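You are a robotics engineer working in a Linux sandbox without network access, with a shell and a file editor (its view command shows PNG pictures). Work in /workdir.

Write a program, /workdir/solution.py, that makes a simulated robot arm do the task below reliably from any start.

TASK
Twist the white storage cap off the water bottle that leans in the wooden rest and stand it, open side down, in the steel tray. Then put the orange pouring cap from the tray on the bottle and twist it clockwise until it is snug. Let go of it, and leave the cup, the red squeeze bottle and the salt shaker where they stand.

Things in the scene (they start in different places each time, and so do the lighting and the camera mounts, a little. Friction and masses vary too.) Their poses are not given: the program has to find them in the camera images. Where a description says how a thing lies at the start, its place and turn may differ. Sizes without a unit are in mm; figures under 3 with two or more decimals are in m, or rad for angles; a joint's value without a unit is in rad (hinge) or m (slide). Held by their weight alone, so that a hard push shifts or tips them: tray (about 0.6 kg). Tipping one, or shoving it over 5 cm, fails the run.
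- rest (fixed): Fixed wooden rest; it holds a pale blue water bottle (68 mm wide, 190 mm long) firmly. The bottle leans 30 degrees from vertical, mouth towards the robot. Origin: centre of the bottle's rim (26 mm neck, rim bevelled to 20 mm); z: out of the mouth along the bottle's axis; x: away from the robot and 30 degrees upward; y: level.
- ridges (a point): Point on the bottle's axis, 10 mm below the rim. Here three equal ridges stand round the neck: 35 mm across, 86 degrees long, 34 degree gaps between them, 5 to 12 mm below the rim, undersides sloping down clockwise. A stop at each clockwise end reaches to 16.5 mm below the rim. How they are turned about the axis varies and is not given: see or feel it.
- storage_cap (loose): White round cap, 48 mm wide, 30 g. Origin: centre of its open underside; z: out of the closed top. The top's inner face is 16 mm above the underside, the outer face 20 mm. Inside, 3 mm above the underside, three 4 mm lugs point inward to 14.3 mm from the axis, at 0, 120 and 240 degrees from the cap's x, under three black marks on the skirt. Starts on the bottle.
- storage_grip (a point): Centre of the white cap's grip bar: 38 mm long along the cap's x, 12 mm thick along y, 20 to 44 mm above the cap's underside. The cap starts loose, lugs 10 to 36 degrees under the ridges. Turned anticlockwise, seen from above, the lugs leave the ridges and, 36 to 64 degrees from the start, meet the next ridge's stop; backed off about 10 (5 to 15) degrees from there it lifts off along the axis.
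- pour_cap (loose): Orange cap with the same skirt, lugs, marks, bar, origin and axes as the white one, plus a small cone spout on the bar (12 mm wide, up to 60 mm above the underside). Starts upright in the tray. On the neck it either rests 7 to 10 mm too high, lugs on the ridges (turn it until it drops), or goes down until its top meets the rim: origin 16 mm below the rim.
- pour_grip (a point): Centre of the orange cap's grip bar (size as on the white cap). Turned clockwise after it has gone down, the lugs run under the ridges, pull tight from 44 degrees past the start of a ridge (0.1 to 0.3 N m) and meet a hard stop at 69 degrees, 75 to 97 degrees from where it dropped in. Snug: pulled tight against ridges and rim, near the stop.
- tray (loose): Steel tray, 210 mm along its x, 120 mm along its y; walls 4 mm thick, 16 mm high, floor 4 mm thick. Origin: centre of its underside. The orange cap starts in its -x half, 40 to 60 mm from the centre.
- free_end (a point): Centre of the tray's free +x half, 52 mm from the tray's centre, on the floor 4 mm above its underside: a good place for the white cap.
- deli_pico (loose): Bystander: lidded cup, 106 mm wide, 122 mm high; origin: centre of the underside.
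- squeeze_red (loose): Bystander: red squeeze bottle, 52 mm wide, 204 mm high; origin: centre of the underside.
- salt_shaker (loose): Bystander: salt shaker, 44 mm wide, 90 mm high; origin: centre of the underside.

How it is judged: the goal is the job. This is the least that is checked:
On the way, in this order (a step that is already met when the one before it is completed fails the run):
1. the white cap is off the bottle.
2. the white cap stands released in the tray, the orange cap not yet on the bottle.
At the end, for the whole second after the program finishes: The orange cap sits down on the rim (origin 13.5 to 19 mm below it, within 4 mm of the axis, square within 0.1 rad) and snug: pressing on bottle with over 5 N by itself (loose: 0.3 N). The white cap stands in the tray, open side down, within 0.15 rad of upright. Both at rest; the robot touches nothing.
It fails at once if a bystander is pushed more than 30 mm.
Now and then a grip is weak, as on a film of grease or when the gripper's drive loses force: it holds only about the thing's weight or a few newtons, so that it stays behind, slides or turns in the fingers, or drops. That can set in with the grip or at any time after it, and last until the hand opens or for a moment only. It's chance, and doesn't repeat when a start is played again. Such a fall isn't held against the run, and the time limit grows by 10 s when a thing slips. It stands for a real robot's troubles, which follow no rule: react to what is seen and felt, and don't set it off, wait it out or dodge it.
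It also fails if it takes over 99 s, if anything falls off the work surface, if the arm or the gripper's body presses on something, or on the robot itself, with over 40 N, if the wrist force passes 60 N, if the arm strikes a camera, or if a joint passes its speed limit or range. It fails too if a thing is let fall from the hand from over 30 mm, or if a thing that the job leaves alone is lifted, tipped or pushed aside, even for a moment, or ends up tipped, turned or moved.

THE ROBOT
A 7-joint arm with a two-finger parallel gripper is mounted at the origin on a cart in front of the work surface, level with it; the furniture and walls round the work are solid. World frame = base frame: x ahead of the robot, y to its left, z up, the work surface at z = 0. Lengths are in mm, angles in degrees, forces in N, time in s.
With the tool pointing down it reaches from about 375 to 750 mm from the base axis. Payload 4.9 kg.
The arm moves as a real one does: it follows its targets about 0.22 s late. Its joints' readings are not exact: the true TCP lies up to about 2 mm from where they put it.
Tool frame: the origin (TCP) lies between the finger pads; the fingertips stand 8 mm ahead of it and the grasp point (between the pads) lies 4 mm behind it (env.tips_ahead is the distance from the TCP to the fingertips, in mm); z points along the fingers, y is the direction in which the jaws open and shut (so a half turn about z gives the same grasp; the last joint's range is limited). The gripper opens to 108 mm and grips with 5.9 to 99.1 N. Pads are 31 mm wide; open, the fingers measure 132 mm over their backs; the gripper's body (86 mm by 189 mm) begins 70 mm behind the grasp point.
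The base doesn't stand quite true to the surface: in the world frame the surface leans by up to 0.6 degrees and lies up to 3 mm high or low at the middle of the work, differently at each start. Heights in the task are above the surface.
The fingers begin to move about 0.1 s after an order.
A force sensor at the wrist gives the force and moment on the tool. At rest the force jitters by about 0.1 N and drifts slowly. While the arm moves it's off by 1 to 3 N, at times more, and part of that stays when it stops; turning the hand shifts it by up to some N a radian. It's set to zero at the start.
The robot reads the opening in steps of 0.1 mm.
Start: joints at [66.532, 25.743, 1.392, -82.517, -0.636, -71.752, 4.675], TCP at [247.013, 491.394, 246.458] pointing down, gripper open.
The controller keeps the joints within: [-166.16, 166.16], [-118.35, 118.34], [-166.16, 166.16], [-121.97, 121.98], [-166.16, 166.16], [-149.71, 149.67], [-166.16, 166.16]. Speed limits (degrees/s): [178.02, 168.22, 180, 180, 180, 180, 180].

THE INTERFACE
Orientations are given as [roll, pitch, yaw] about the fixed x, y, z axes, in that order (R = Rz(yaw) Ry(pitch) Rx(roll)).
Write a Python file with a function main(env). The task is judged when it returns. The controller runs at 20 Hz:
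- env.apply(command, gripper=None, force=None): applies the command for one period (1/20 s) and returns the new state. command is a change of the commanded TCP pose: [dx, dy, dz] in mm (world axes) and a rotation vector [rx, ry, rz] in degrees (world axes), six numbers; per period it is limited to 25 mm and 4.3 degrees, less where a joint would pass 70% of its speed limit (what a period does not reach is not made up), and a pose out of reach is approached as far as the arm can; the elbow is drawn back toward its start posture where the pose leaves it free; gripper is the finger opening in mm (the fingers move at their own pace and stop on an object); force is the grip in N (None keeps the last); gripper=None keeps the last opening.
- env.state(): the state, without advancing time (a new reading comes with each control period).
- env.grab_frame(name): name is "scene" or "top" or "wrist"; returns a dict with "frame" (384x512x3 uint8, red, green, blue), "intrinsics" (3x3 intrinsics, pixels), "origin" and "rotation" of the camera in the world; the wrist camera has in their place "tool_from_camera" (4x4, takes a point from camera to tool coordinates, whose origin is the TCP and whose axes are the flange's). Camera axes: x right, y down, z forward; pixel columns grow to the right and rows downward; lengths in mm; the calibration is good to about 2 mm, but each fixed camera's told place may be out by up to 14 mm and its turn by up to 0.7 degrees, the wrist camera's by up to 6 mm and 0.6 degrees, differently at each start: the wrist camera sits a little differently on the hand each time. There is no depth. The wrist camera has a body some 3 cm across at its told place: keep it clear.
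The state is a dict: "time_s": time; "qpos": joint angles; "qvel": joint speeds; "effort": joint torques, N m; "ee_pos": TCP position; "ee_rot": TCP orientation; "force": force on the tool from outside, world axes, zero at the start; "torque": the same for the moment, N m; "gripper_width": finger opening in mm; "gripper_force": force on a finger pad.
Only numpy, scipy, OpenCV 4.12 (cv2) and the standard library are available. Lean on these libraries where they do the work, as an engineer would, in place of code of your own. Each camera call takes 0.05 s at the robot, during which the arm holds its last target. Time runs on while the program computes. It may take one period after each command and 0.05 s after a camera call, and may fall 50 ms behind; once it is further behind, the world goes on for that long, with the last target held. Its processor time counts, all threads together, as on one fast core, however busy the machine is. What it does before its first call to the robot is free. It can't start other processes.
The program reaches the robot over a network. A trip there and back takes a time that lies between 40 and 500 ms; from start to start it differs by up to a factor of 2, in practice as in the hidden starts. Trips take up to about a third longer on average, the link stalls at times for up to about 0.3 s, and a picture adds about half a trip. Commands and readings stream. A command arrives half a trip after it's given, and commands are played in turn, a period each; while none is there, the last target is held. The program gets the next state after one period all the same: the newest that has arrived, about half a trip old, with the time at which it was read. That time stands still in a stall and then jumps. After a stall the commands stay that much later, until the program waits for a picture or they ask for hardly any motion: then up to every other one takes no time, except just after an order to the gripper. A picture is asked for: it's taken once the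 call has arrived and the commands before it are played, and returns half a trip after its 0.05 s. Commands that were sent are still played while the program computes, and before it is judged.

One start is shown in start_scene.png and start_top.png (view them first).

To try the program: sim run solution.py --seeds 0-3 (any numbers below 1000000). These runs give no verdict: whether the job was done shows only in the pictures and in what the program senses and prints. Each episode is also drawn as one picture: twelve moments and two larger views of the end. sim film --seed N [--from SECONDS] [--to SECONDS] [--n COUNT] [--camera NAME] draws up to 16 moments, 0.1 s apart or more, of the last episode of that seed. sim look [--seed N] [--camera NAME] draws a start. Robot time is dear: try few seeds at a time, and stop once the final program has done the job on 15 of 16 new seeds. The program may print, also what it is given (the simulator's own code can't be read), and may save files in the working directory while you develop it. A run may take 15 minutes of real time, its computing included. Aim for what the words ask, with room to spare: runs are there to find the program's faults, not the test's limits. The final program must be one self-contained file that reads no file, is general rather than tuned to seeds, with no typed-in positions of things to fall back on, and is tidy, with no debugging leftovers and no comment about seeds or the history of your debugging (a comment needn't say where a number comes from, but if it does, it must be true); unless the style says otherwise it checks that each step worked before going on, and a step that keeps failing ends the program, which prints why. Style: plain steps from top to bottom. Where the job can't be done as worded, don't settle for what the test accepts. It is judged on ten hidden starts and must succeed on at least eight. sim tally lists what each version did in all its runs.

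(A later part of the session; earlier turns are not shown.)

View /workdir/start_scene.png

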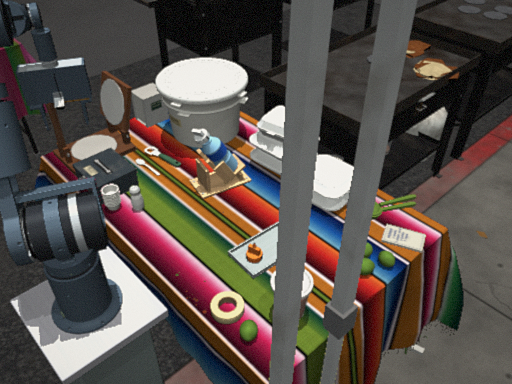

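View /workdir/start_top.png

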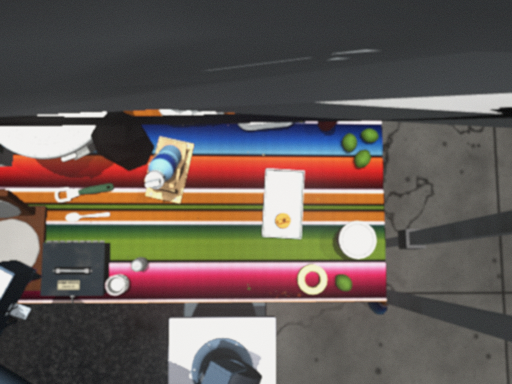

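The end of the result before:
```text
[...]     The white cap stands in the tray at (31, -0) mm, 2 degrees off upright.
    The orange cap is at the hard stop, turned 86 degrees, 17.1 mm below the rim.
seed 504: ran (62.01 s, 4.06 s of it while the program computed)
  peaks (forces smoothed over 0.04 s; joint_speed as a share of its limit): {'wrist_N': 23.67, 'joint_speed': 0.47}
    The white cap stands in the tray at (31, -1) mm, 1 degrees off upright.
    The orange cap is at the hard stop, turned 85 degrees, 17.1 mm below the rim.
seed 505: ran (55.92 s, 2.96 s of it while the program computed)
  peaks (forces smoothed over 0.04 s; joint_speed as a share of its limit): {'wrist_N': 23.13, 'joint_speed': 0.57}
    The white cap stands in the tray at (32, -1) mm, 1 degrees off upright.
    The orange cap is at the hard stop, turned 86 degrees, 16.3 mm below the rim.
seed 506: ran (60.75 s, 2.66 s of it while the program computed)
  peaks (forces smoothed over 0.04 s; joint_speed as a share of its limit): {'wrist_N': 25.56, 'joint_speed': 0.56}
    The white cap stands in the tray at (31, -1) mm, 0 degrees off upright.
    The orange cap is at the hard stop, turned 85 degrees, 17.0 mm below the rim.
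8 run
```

```bash
cd /workdir && cat solution.py && sim tally | tail -40
```

```text
"""Swap a water bottle's white storage cap for the orange pouring cap.

Everything is found with the wrist camera, by fitting edge models of the bottle, the caps and
the tray; views all round the bottle also calibrate the camera's mount. The stop that the white
cap meets when it is turned back tells where the gaps between the neck's ridges are, and so how
the orange cap must go on. Lengths are in mm, angles in degrees, poses are 4x4 matrices.
"""
from collections import namedtuple
from types import SimpleNamespace

import cv2
import numpy as np
from scipy.optimize import least_squares
from scipy.signal import convolve
from scipy.spatial import ConvexHull
from scipy.spatial.transform import Rotation

cv2.setNumThreads(1)

RATE = 20                   # control periods a second
LEAN = 30.0                 # bottle axis from the vertical
BOTTLE_LENGTH, BOTTLE_RADIUS = 190.0, 34.0
LABEL_TOP, LABEL_BOTTOM = 65.5, 104.5   # dark band, below the rim
SEAT = 16.0                 # a seated cap's underside, below the rim
CAP_RADIUS, BAR_THICKNESS = 24.0, 12.0
TRAY_FLOOR, TRAY_WALL = 4.0, 16.0
TRAY_HALF = (105.0, 60.0)
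MOUNT_SPREAD = np.array([3, 3, 3, 0.4, 0.4, 0.4])


class Failure(Exception):
    """The job cannot go on."""


class Slip(Exception):
    """A try went wrong and is worth repeating; place is where the cap should be, if known."""

    def __init__(self, what, place=None):
        super().__init__(what)
        self.place = place


# ---------------------------------------------------------------- poses (4x4)

def shift(x=0.0, y=0.0, z=0.0):
    T = np.eye(4)
    T[:3, 3] = x, y, z
    return T


def turn(x=0.0, y=0.0, z=0.0):
    """Rotation by a rotation vector in degrees."""
    T = np.eye(4)
    T[:3, :3] = cv2.Rodrigues(np.radians([x, y, z]))[0]
    return T


def nudge(v):
    return shift(*v[:3]) @ turn(*v[3:6])


def inv(T):
    out = np.eye(4)
    out[:3, :3] = T[:3, :3].T
    out[:3, 3] = -T[:3, :3].T @ T[:3, 3]
    return out


def carry(T, points):
    return points @ T[:3, :3].T + T[:3, 3]


def rotvec(T):
    return Rotation.from_matrix(T[:3, :3]).as_rotvec(degrees=True)


def heading(T):
    """Angle of a pose's x axis about the parent's z."""
    return np.degrees(np.arctan2(T[1, 0], T[0, 0]))


def tilt(T):
    return np.degrees(np.arccos(np.clip(T[2, 2], -1, 1)))


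def wrap(angle, period=360.0):
    return (angle + period / 2) % period - period / 2


def rim_pose(x, y, z, yaw):
    return shift(x, y, z) @ turn(z=yaw) @ turn(y=-LEAN)


FLIP = turn(x=180)          # tool looking down a frame's z axis


def hand_angles(tool):
    """A tool orientation as a swing from straight down (x, y) and a spin about the fingers.
    The spin wraps where the last joint cannot go, so interpolating it turns the right way round."""
    up = -tool[:3, 2]
    swing = np.array([-up[1], up[0]]) / max(np.hypot(up[0], up[1]), 1e-9) * tilt(tool @ FLIP)
    return np.r_[swing, wrap(heading(turn(*-swing) @ tool) - 45) + 45]


def hand_pose(position, angles):
    return shift(*position) @ turn(*angles[:2]) @ turn(z=angles[2]) @ FLIP


# ---------------------------------------------------------------- shape models

def ring(r, z, n=40):
    a = np.linspace(0, 2 * np.pi, n, endpoint=False)
    return np.c_[r * np.cos(a), r * np.sin(a), np.full(n, float(z))]


def box(xs, ys, zs):
    return np.array([(x, y, z) for x in xs for y in ys for z in zs], float)


def circle(r, z, n=40):
    """Edge samples: rows of point and tangent."""
    p = ring(r, z, n)
    return np.c_[p, -p[:, 1] / r, p[:, 0] / r, np.zeros(n)]


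def line(a, b, n):
    a, b = np.array(a, float), np.array(b, float)
    u = (np.arange(n)[:, None] + 1) / (n + 1)
    return np.c_[a + u * (b - a), np.tile((b - a) / np.linalg.norm(b - a), (n, 1))]


def rectangle(hx, hy, z, nx, ny):
    return np.vstack([line((-hx, s * hy, z), (hx, s * hy, z), nx) for s in (-1, 1)]
                     + [line((s * hx, -hy, z), (s * hx, hy, z), ny) for s in (-1, 1)])


def on_wall(r, angle, z):
    return r * np.cos(angle), r * np.sin(angle), z


class Shape:
    """Sharp edges, round walls (r0, z0, r1, z1, samples) and the convex solids that hide them."""

    def __init__(self, edges, walls=(), solids=()):
        self.edges = np.vstack(edges)
        self.walls, self.corners = walls, solids
        self.solids = [np.unique(ConvexHull(s).equations.round(5), axis=0) for s in solids]

    def visible(self, points, eye):
        seen = np.ones(len(points), bool)
        for planes in self.solids:
            depth = points @ planes[:, :3].T + planes[:, 3] + 0.5    # solids shrunk a little
            rate = (eye - points) @ planes[:, :3].T
            t = -depth / np.where(np.abs(rate) < 1e-9, 1e-9, rate)
            enter = np.where(rate < 0, t, 0).max(1)
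            leave = np.where(rate >= 0, t, 1).min(1)
            seen &= np.maximum(enter, 0) >= leave
        return seen

    def outline(self, eye):
        """The edge samples that can be seen from eye (in the shape's frame)."""
        parts = [self.edges]
        bearing, reach = np.arctan2(eye[1], eye[0]), np.hypot(eye[0], eye[1])
        for r0, z0, r1, z1, n in self.walls:
            r = r0 + (r1 - r0) * (eye[2] - z0) / (z1 - z0)
            if abs(r) < reach:
                half = np.arccos(r / reach)
                parts += [line(on_wall(r0, a, z0), on_wall(r1, a, z1), n)
                          for a in (bearing - half, bearing + half)]
        samples = np.vstack(parts)
        return samples[self.visible(samples[:, :3], eye)]


MARKS = np.radians([0, 120, 240])
MARK_HALF = 0.1
CAP_CENTRE = np.array([0.0, 0.0, 15.0])


def cap_shape(spout):
    """Skirt with three marks, grip bar and, on the pouring cap, the spout."""
    r = CAP_RADIUS
    edges = [circle(r, 0.5), circle(r, 19.5, 56), rectangle(19, 6, 43.3, 9, 3)]
    edges += [line((-19, y, 20), (19, y, 20), 6) for y in (-6, 6)]
    edges += [line((x, y, 20), (x, y, 44), 4) for x in (-18.8, 18.8) for y in (-5.8, 5.8)]
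    edges += [line(on_wall(r + 0.5, a + s, 2), on_wall(r + 0.5, a + s, 16), 4)
              for a in MARKS for s in (-MARK_HALF, MARK_HALF)]
    walls = [(r, 0, r, 20, 4)]
    solids = [np.vstack([ring(r, 0, 24), ring(r, 20, 24)]), box((-19, 19), (-6, 6), (15, 44))]
    if spout:
        edges.append(circle(1.7, 60, 10))
        walls.append((6, 44, 3, 60, 4))
        solids.append(np.vstack([ring(6, 43, 12), ring(3, 60, 12)]))
    return Shape(edges, walls, solids)


Cap = namedtuple("Cap", "colour shape")
WHITE, ORANGE = Cap("white", cap_shape(False)), Cap("orange", cap_shape(True))
BOTTLE = Shape(
    [circle(BOTTLE_RADIUS, -LABEL_TOP, 60), circle(BOTTLE_RADIUS, -LABEL_BOTTOM, 60)],
    [(BOTTLE_RADIUS, -LABEL_BOTTOM, BOTTLE_RADIUS, -58, 14)],
    [np.vstack([ring(BOTTLE_RADIUS, -BOTTLE_LENGTH, 24), ring(BOTTLE_RADIUS, -55, 24), ring(15, -25, 24)]),
     np.vstack([ring(27, -SEAT, 16), ring(27, 30, 16)])])
TRAY = Shape([rectangle(*TRAY_HALF, TRAY_WALL, 24, 14)])


# ---------------------------------------------------------------- pictures

class View:
    """A wrist picture and the tool pose it was taken from. `mount` arguments are the
    six-number correction (mm, degrees) to the camera's told place on the hand."""

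    def __init__(self, shot, tool, opening):
        self.rgb = shot["frame"]
        self.K = np.array(shot["intrinsics"], float)
        self.told = np.array(shot["tool_from_camera"], float)
        self.tool, self.opening = tool, opening
        self.tone = cv2.GaussianBlur(self.rgb.astype(np.float32) / 160, (0, 0), 0.6)
        self.hsv = cv2.cvtColor(cv2.GaussianBlur(self.rgb, (3, 3), 0), cv2.COLOR_RGB2HSV)

    def camera(self, mount):
        return self.tool @ self.told @ nudge(mount)

    def pixels(self, in_camera):
        return in_camera[..., :2] / np.maximum(in_camera[..., 2:], 1) * np.diag(self.K)[:2] + self.K[:2, 2]

    def project(self, points, mount):
        return self.pixels(carry(inv(self.camera(mount)), points))

    def clear(self, mount, margin):
        """Mask of the pixels that the hand does not cover."""
        mask = np.zeros(self.rgb.shape[:2], np.uint8)
        mask[3:-3, 3:-3] = 1
        half = self.opening / 2
        parts = [box((-60, 16), (-95, 95), (-110, -72))]
        for s in (-1, 1):
            parts.append(np.vstack([box((-16, 16), (s * half, s * (half + 8)), (8,)),
                                    box((-18, 18), (s * half, s * (half + 22)), (-75,))]))
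        for part in parts:
            hull = cv2.convexHull(self.project(carry(self.tool, part), mount).astype(np.int32))
            cv2.fillConvexPoly(mask, hull, 0)
        return cv2.erode(mask, np.ones((2 * margin + 1,) * 2, np.uint8)).astype(np.float32)

    def shows_near(self, point, mount):
        """Whether the point is close to the camera and well inside the picture."""
        in_camera = carry(inv(self.camera(mount)), point)
        return in_camera[2] < 350 and sample(self.clear(mount, 20), self.pixels(in_camera)[None])[0] > 0.5

    def colour(self, name):
        h, s, v = (self.hsv[..., i] for i in range(3))
        # Glare drains the saturation, so the blues go mostly by hue.
        cyan = (h > 83) & (h < 108)
        mask = {"white": (s < np.where(cyan, 25, 45)) & (v > 60),
                "grey": (s < 60) & (v > 35),
                "orange": (h > 4) & (h < 26) & (s > 115) & (v > 60),
                "pale blue": cyan & (s > 18) & (s < 150) & (v > 70),
                "dark blue": (h > 105) & (h < 125) & (s > 70)}[name]
        return mask.astype(np.float32)


def sample(image, uv):
    """Bilinear image values at pixel positions (..., 2); zero outside."""
    grid = np.ascontiguousarray(uv.reshape(len(uv), -1, 2), np.float32)
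    return cv2.remap(image, grid, None, cv2.INTER_LINEAR).reshape(uv.shape[:-1] + image.shape[2:])


def edge_profiles(view, shape, camera_from_shape, clear, offsets):
    """Visible model edge points, their pixels and normals, and the edge strength along each normal."""
    samples = shape.outline(inv(camera_from_shape)[:3, 3])
    points = samples[:, :3]
    uv = view.pixels(carry(camera_from_shape, points))
    along = view.pixels(carry(camera_from_shape, points + samples[:, 3:])) - uv
    along /= np.linalg.norm(along, axis=1, keepdims=True) + 1e-9
    normal = along[:, ::-1] * (1, -1)
    at = uv[:, None] + normal[:, None] * offsets[:, None]
    change = sum(sample(view.tone, at + (0.7 * normal + s * along)[:, None])
                 - sample(view.tone, at + (-0.7 * normal + s * along)[:, None]) for s in (-1, 1))
    keep = sample(clear, uv) > 0.99
    return points[keep], uv[keep], normal[keep], np.linalg.norm(change, axis=2)[keep] / 2


def match_edges(view, shape, camera_from_shape, clear, reach):
    """Pair each model edge point with the best image edge within reach pixels."""
    offsets = np.arange(-reach - 0.5, reach + 0.6, 0.5)
    points, uv, normal, strength = edge_profiles(view, shape, camera_from_shape, clear, offsets)
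    left, mid, right = strength[:, :-2], strength[:, 1:-1], strength[:, 2:]
    merit = np.sqrt(mid) * ((mid >= left) & (mid > right)) * np.exp(-0.7 * (offsets[1:-1] / reach) ** 2)
    rows, best = np.arange(len(points)), merit.argmax(1)
    a, b, c = left[rows, best], mid[rows, best], right[rows, best]
    found = (merit[rows, best] > 0) & (b > 0.04)
    offset = offsets[1:-1][best] + 0.25 * (a - c) / np.minimum(a - 2 * b + c, -1e-6)
    target = (uv * normal).sum(1) + offset
    weight = np.sqrt(np.minimum(b / 0.3, 1))
    return points[found], normal[found], target[found], weight[found], len(points)


def fit(views, shapes, poses, start, spread, mount, mount_spread=0.0, reaches=(5, 3, 2, 1.5)):
    """Fit shapes to the edges in the views. poses(x) gives their poses; x is held near start
    by spread, the camera mount near mount by mount_spread. Each view but the last may shift a
    little, as the arm's readings are not exact. Returns x, mount and each shape's matched share."""
    n, m = len(start), len(views) - 1
    prior = np.r_[start, mount, np.zeros(3 * m)]
    sigma = np.r_[spread, np.broadcast_to(mount_spread, 6), np.full(3 * m, 0.5)]
    free = sigma > 0

    def values(u):
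        x = prior.copy()
        x[free] += u * sigma[free]
        return x

    def relative(u):
        x = values(u)
        placed = poses(x[:n])
        on_hand = inv(views[0].told @ nudge(x[n:n + 6]))
        slips = np.r_[x[n + 6:], 0, 0, 0].reshape(-1, 3)
        cameras = [on_hand @ shift(*slip) @ inv(view.tool) for view, slip in zip(views, slips)]
        return [camera @ pose for camera in cameras for pose in placed]

    def misses(u):
        return [(views[0].pixels(carry(T, points)) * normal).sum(1) - target
                for T, (points, normal, target, _, _) in zip(relative(u), matches)]

    u = np.zeros(free.sum())
    for reach in reaches:
        clear = [view.clear(values(u)[n:n + 6], 3) for view in views]
        pairs = [(view, shape, mask) for view, mask in zip(views, clear) for shape in shapes]
        matches = [match_edges(view, shape, T, mask, reach) for (view, shape, mask), T in zip(pairs, relative(u))]
        weight = np.concatenate([match[3] for match in matches])
        scale = reach / 3

        def residuals(u):
            miss = np.concatenate(misses(u)) / scale
            return np.r_[weight * scale * np.sign(miss) * np.sqrt(np.log1p(miss ** 2)), u]

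        u = least_squares(residuals, u, method="lm", max_nfev=4, x_scale=1.0, ftol=1e-3).x
    close = np.reshape([(np.abs(miss) < 1).sum() for miss in misses(u)], (len(views), -1))
    total = np.reshape([match[4] for match in matches], (len(views), -1))
    x = values(u)
    return x[:n], x[n:n + 6], close.sum(0) / np.maximum(total.sum(0), 20)


def bottle_scores(view, mount, rims, yaws):
    """For each yaw and rim position: how well a white cap, a pale body and a dark band line up."""
    def upper(z, angles):
        return np.array([on_wall(BOTTLE_RADIUS, a, z) for a in np.radians(angles)])

    parts = [("white", np.vstack([ring(17, 4, 8), ring(0, 26, 1)]), 1.5),
             ("pale blue", upper(-55, [-60, -30, 0, 30, 60]), 1.0),
             ("dark blue", upper(-85, [-60, -30, 0, 30, 60]), 1.0),
             ("pale blue", upper(-150, [-50, 0, 50]), 0.7)]
    scores = 0.0
    for colour, points, weight in parts:
        mask = cv2.GaussianBlur(view.colour(colour), (0, 0), 3)
        scores += weight * np.array([
            sample(mask, view.project(rims[:, None] + carry(rim_pose(0, 0, 0, yaw), points), mount)).mean(1)
            for yaw in yaws])
    return scores


def spot_bottle(view, mount):
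    """Rough x, y, z and yaw of the rim, taking the bottle's foot to be a little above the surface."""
    lean = np.radians(LEAN)
    height = BOTTLE_LENGTH * np.cos(lean) + BOTTLE_RADIUS * np.sin(lean) + 35
    white = cv2.GaussianBlur(view.colour("white"), (0, 0), 3)[::3, ::3] > 0.7
    if white.any():
        rims = on_plane(view, mount, np.argwhere(white)[:, ::-1] * 3.0, height)
< truncated lines 366-864 >
...ap = heading(inv(rim) @ white) + 40
    # The hand's spin over the neck at which the last joint is in the middle of its range.
    scene.mid_spin = hand_angles(arm.pose)[2] + arm.state["qpos"][6]
    return scene, white


def inspect(arm, scene, cap, guess, count):
    """The cap's pose from count close views round a guess; None if it is not there."""
    spin = np.clip(hand_angles(arm.target)[2], -90, 115)
    if on_neck(scene, guess):
        above = scene.rim @ shift(z=85) @ FLIP
        places = [hand_pose(above[:3, 3], np.r_[hand_angles(above)[:2], spin]), side_view(scene.rim)]
    else:
        above = hand_pose(guess[:3, 3] + (0, 0, 85), (0, 0, spin))
        places = [above, above @ shift(-20, 80 * np.sign(above[:2, 1] @ (above - scene.rim)[:2, 3]), -30)]
        while min(clearance(scene, tool) for tool in places) < 15:
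            places = [shift(z=20) @ tool for tool in places]
    views = [view for view in arm.views if view.shows_near(carry(guess, CAP_CENTRE), scene.mount)][-1:]
    for tool in places:
        views.append(arm.look_from(tool))
        if len(views) >= count:
            break
    pose, share = fit_cap(views, cap, guess, scene.mount, 5)
    return pose if share > MATCHED else None


def find_cap(arm, scene, cap, guess, count=2):
    """The cap's pose: where it should be, or else wherever it has turned up."""
    pose = None if guess is None else inspect(arm, scene, cap, guess, count)
    if pose is not None:
        return pose
    arm.step(gripper=WIDE)
    view = arm.look_from(raised(arm.target, OVERHEAD), SURVEY)
    arm.step(gripper=OPEN)
    guesses = [scene.rim @ shift(z=-SEAT), scene.tray @ ORANGE_START, scene.tray @ WHITE_SPOT,
               *spot_strays(view, scene.overview, cap, scene.mount)]
    fits = [fit_cap([view], cap, guess, scene.mount, 3) for guess in guesses
            if near_route(scene, guess) and colour_share(view, cap, guess, scene.mount) > 0.2]
    for guess, share in sorted(fits, key=lambda found: -found[1])[:2]:
        if pose is None and share > MATCHED and colour_share(view, cap, guess, scene.mount) > 0.7:
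            arm.move(raised(arm.target, OVERHEAD), hand_pose(np.r_[guess[:2, 3], OVERHEAD], (0, 0, 0)))
            pose = inspect(arm, scene, cap, guess, 2)
    if pose is None:
        raise Failure(f"the {cap.colour} cap is neither on the bottle nor upright on the work surface")
    return pose


def grip(arm, pose, tool):
    """Take a cap by its bar. Returns its pose in the tool frame."""
    arm.go(tool, speed=110)
    arm.tare()
    arm.views = []
    arm.fingers(0, FIRM)
    if abs(arm.width - BAR_THICKNESS) > 1.5:
        raise Slip("the fingers did not close on the bar", pose)
    return inv(tool) @ pose


def put_back(arm, tool, speed):
    """Return a weakly held cap to where it was gripped, and open for a fresh grip."""
    print(f"{arm.state['time_s']:.1f} s: the grip is weak, gripping again.")
    arm.move(tool, speed=speed, spin=20)
    arm.settle()
    arm.fingers(OPEN)


def grip_on_neck(arm, scene, pose, to_turn):
    """Take a cap that is on the neck, leaving the wrist room to turn it by to_turn, and bring it
    square onto the axis: a loose cap hangs askew, and its lugs would meet the ridges unevenly."""
    on_rim = inv(scene.rim) @ pose
    if tilt(on_rim) < 3:
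        pose = scene.rim @ shift(*on_rim[:3, 3]) @ turn(z=heading(on_rim))
    tool = nearest_turn(pose, SQUARE, 180, scene.mid_spin - to_turn / 2) @ inv(SQUARE)
    arm.go(tool @ shift(z=-45), within=4, rest=False)
    centred = scene.rim @ shift(z=on_rim[2, 3]) @ turn(z=heading(on_rim))
    for _ in range(TRIES):
        held = grip(arm, pose, tool)
        arm.move(centred @ inv(held), speed=20, spin=20)
        if not arm.weak(FIRM):
            return held
        put_back(arm, tool, 20)
    raise Slip("the grip stays weak", pose)


def after_slip(arm, scene, cap, slip):
    """Report a slip and say where to look for the cap first; None after a fall from a height."""
    print(f"{arm.state['time_s']:.1f} s, {cap.colour} cap: {slip}.")
    last = arm.pose @ SQUARE
    if slip.place is not None:
        return slip.place
    if on_neck(scene, last):
        return scene.rim @ shift(z=-SEAT)
    return shift(*last[:2, 3], TRAY_FLOOR) if last[2, 3] < 35 else None


def let_go(arm):
    arm.carrying = False
    arm.views = []
    arm.fingers(OPEN, LIGHT)
    arm.move(arm.target @ shift(z=-40), speed=200)


def lift_off_neck(arm, scene, pose):
    """Draw the cap up the axis, gently while its lugs pass between the ridges."""
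    arm.step(force=LIGHT)
    start = arm.target
    for distance, lead in ((5, 2.5), (9, 8)):
        if arm.slide(scene.rim, distance, lead, 8):
            raise Slip("the cap does not lift off the neck", pose)
        if arm.weak():
            arm.slide(scene.rim, (start - arm.target)[:3, 3] @ scene.rim[:3, 2], 2.5, 4)
            raise Slip("the grip is too weak to lift the cap", pose)
    arm.carrying = True
    arm.step(force=FIRM)
    arm.move(shift(*(26 * scene.rim[:3, 2])) @ arm.target, speed=130)


def twist_off(arm, scene, pose):
    """Turn the white cap back to the stop, learn from that where the gaps are, and lift it off."""
    held = grip_on_neck(arm, scene, pose, 70)
    if height_on_neck(scene, pose) < 3:
        if not arm.twist(scene.rim, 80, 8, 0.25, 0):
            raise Slip("the white cap met no stop", pose)
        give = 1.5      # the arm's twist at that torque
        scene.gap = heading(inv(scene.rim) @ arm.pose @ held) - give - BACK_OFF
        arm.untwist(scene.rim, arm.pose, -give - BACK_OFF)
    lift_off_neck(arm, scene, pose)


def pick_up(arm, scene, cap, pose):
    """Lift a cap that stands in the tray or on the surface, and see that it came along squarely."""
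    tools = [nearest_turn(pose, SQUARE, 180, 25) @ turn(z=end) @ inv(SQUARE) for end in (0, 180)]
    tools = [tool for tool in tools if clearance(scene, tool) > 3 and abs(hand_angles(tool)[2]) < 125]
    if not tools:
        raise Failure(f"the {cap.colour} cap is too near the rest for the hand to reach it")
    before = tools[0] @ shift(z=-45)
    arm.go(raised(before, arm.target[2, 3] - 10), before, within=4, rest=False)
    for _ in range(TRIES):
        held = grip(arm, pose, tools[0])
        arm.move(shift(z=20) @ arm.target, speed=120)
        view = arm.look()
        seen, slid = fit_in_hand(view, cap, held, scene.mount)
        if slid or arm.weak() or arm.width < BAR_THICKNESS - 0.6:
            raise Slip("the cap slid in the fingers", pose)
        if not arm.weak(FIRM):
            break
        put_back(arm, shift(z=1) @ tools[0], 50)
    else:
        raise Slip("the grip stays weak", pose)
    arm.carrying = True
    if cap is ORANGE and mark_faces_camera(view, seen, scene.mount) != (held[0, 0] > 0):
        held = held @ turn(z=180)
    return held


def risen(arm, scene):
    """The tool pose straight above the present one from which the hand can swing away."""
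    near_bottle = np.hypot(*(arm.target - scene.rim)[:2, 3]) < 190
    return shift(z=230 if near_bottle else 60) @ arm.target


def set_down(arm, scene, spot, height=10):
    """Carry the held cap to a spot on the tray's floor and feel for the floor from the given height."""
    over_neck = arm.target[2, 3] > scene.rim[2, 3]
    first = beside_neck(scene, spot, arm.target) if over_neck else risen(arm, scene)
    # With its long side along the tray, the hand hardly reaches over the tray's edge.
    down = nearest_turn(spot @ turn(z=90), SQUARE, 180, 60) @ inv(SQUARE)
    arm.go(first, shift(z=70) @ down, shift(z=30) @ down, within=5, rest=False)
    arm.step(force=LIGHT)
    arm.go(shift(z=height) @ down, speed=150)
    arm.tare()
    arm.slide(UP, -height - 11, 2.0, 3)
    # Ease off: if the bar has slid, the fingertips press on the cap and would drag it as they open.
    arm.step(shift(z=(arm.pose - arm.target)[2, 3] + 1) @ arm.target)
    arm.hold(7)


def stand_white_in_tray(arm, scene, pose):
    """Take the white cap off and stand it in the tray; after a slip, carry on from wherever it is found."""
    spot = scene.tray @ WHITE_SPOT
    for _ in range(TRIES):
        try:
            if on_neck(scene, pose):
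                twist_off(arm, scene, pose)
            else:
                pick_up(arm, scene, WHITE, pose)
            set_down(arm, scene, spot)
            place = spot
        except Slip as slip:
            place = after_slip(arm, scene, WHITE, slip)
        let_go(arm)
        pose = find_cap(arm, scene, WHITE, place, count=1 if place is spot else 2)
        if stands_in_tray(scene, pose):
            x, y, _ = (inv(scene.tray) @ pose)[:3, 3]
            print(f"The white cap stands in the tray at ({x:.0f}, {y:.0f}) mm, {tilt(pose):.0f} degrees off upright.")
            return
    raise Failure("the white cap could not be stood in the tray")


def seat_for(scene, held):
    """The orange cap's pose on the rim, lugs in the gaps, that leaves the wrist room to tighten it."""
    return nearest_turn(scene.rim @ shift(z=-SEAT) @ turn(z=scene.gap), held, 120, scene.mid_spin + 25)


def carry_to_neck(arm, scene, held, pose):
    over = seat_for(scene, held) @ shift(z=40) @ inv(held)
    arm.go(risen(arm, scene), beside_neck(scene, pose, over), over, within=3, rest=False)


def take_back(arm, scene, why):
    """Return the orange cap to the tray for a fresh grip: let go here, it might fall off the bottle."""
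    if height_on_neck(scene, arm.target @ SQUARE) < 25:
        lift_off_neck(arm, scene, scene.rim @ shift(z=-SEAT))
    else:
        arm.move(shift(*(15 * scene.rim[:3, 2])) @ arm.target, speed=130)
    spot = scene.tray @ ORANGE_START
    set_down(arm, scene, spot, height=18)
    raise Slip(why, spot)


def check_in_hand(arm, scene, held):
    if fit_in_hand(arm.look(), ORANGE, held, scene.mount)[1]:
        take_back(arm, scene, "the cap slid in the fingers")


def put_on_neck(arm, scene, held):
    """Lower the orange cap onto the rim. If its lugs land on the ridges, turn it until it goes down."""
    check_in_hand(arm, scene, held)
    highest = -np.inf       # a cap that gets 5 mm deeper than in another try has also gone down
    for offset in (0, 60, 0, 15, -15, 30, -30, 45, -45):
        trial = held @ turn(z=offset)
        start = seat_for(scene, trial) @ shift(z=19) @ inv(trial)
        arm.go(start, speed=120)
        arm.tare()
        blocked = arm.slide(scene.rim, -6, 3, 5)
        arm.step(force=LIGHT)
        if not (blocked or arm.slide(scene.rim, -9, 4.5, 5)):
            arm.slide(scene.rim, -9, 1.1, 4)
        check_in_hand(arm, scene, held)
        height = height_on_neck(scene, arm.pose @ trial)
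        if height < 2.8 or height < min(highest - 5, 7):
            return trial
        highest = max(highest, height)
        arm.move(start, speed=60)
    take_back(arm, scene, "the cap does not go down to the rim")


def tighten(arm, scene, held):
    """Turn the seated orange cap clockwise until the hard stop is felt where it belongs."""
    arm.carrying = False
    arm.step(force=FIRM)
    begun = turn_on_neck(scene, arm.pose @ held)
    quick = max(FULL_TURN - 20 - begun, 0)
    if not (arm.twist(scene.rim, -quick, 13, 0.6, 3) or arm.twist(scene.rim, -45, 8, 0.6, 3)):
        take_back(arm, scene, "the cap met no stop")
    turned = turn_on_neck(scene, arm.pose @ held)
    arm.untwist(scene.rim, arm.pose, 1.5)
    if turned < FULL_TURN - 9:
        raise Slip(f"the cap jammed after {turned:.0f} degrees", scene.rim @ shift(z=-SEAT))


def fit_orange_on_bottle(arm, scene):
    """Put the orange cap on and tighten it; after a slip, carry on from wherever it is found."""
    pose = find_cap(arm, scene, ORANGE, scene.tray @ ORANGE_START)
    for _ in range(TRIES):
        try:
            if not on_neck(scene, pose):
                held = pick_up(arm, scene, ORANGE, pose)
                carry_to_neck(arm, scene, held, pose)
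                held = put_on_neck(arm, scene, held)
            elif height_on_neck(scene, pose) > 3:
                held = grip_on_neck(arm, scene, pose, 0)
                lift_off_neck(arm, scene, pose)
                held = put_on_neck(arm, scene, held)
            else:
                held = grip_on_neck(arm, scene, pose, turn_on_neck(scene, pose) - FULL_TURN)
                arm.step(force=LIGHT)
                arm.slide(scene.rim, -3, 0.7, 4)
            tighten(arm, scene, held)
            place, stop_felt = scene.rim @ shift(z=-SEAT), True
        except Slip as slip:
            place, stop_felt = after_slip(arm, scene, ORANGE, slip), False
        let_go(arm)
        pose = find_cap(arm, scene, ORANGE, place)
        if (stop_felt and on_neck(scene, pose) and height_on_neck(scene, pose) < 3
                and turn_on_neck(scene, pose) > FULL_TURN - 10):
            print(f"The orange cap is at the hard stop, turned {turn_on_neck(scene, pose):.0f} degrees, "
                  f"{SEAT - height_on_neck(scene, pose):.1f} mm below the rim.")
            return
    raise Failure("the orange cap could not be made snug on the bottle")


def main(env):
    arm = Arm(env)
    try:
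        scene, white = survey(arm)
        stand_white_in_tray(arm, scene, white)
        fit_orange_on_bottle(arm, scene)
    except Failure as failure:
        print(f"Stopped: {failure}.")
versions 1-8: 13 runs
version 9, run.py: 6 runs, on seeds 1,5-9; peak wrist force 23 N, highest fall 0 mm, largest shift of a thing to be left alone 0 mm
version 10, run.py: 4 runs, on seeds 7,10-12; peak wrist force 27 N, highest fall 175 mm, largest shift of a thing to be left alone 11 mm
version 11, run.py: 8 runs, on seeds 13-20; peak wrist force 26 N, highest fall 0 mm, largest shift of a thing to be left alone 0 mm
version 12, run.py: 3 runs, on seeds 21-23; peak wrist force 19 N, highest fall 151 mm, largest shift of a thing to be left alone 0 mm
version 13, solution.py: 1 runs, on seeds 22; peak wrist force 37 N, highest fall 0 mm, largest shift of a thing to be left alone 0 mm
version 14, solution.py: 8 runs, on seeds 100-107; peak wrist force 37 N, highest fall 0 mm, largest shift of a thing to be left alone 0 mm
version 15, solution.py: 8 runs, on seeds 200-207; peak wrist force 27 N, highest fall 111 mm, largest shift of a thing to be left alone 0 mm
version 16, run.py: 2 runs, on seeds 13,204; peak wrist force 33 N, highest fall 1 mm, largest shift of a thing to be left alone 0 mm
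version 17, run.py: 3 runs, on seeds 0,22,204; peak wrist force 34 N, highest fall 0 mm, largest shift of a thing to be left alone 0 mm
version 18, solution.py: 8 runs, on seeds 300-307; peak wrist force 25 N, highest fall 0 mm, largest shift of a thing to be left alone 0 mm
version 19, run.py: 1 runs, on seeds 301; peak wrist force 2 N, highest fall 0 mm, largest shift of a thing to be left alone 0 mm
version 20, solution.py as it stands: 8 runs, on seeds 301,500-506; peak wrist force 26 N, highest fall 0 mm, largest shift of a thing to be left alone 0 mm
```

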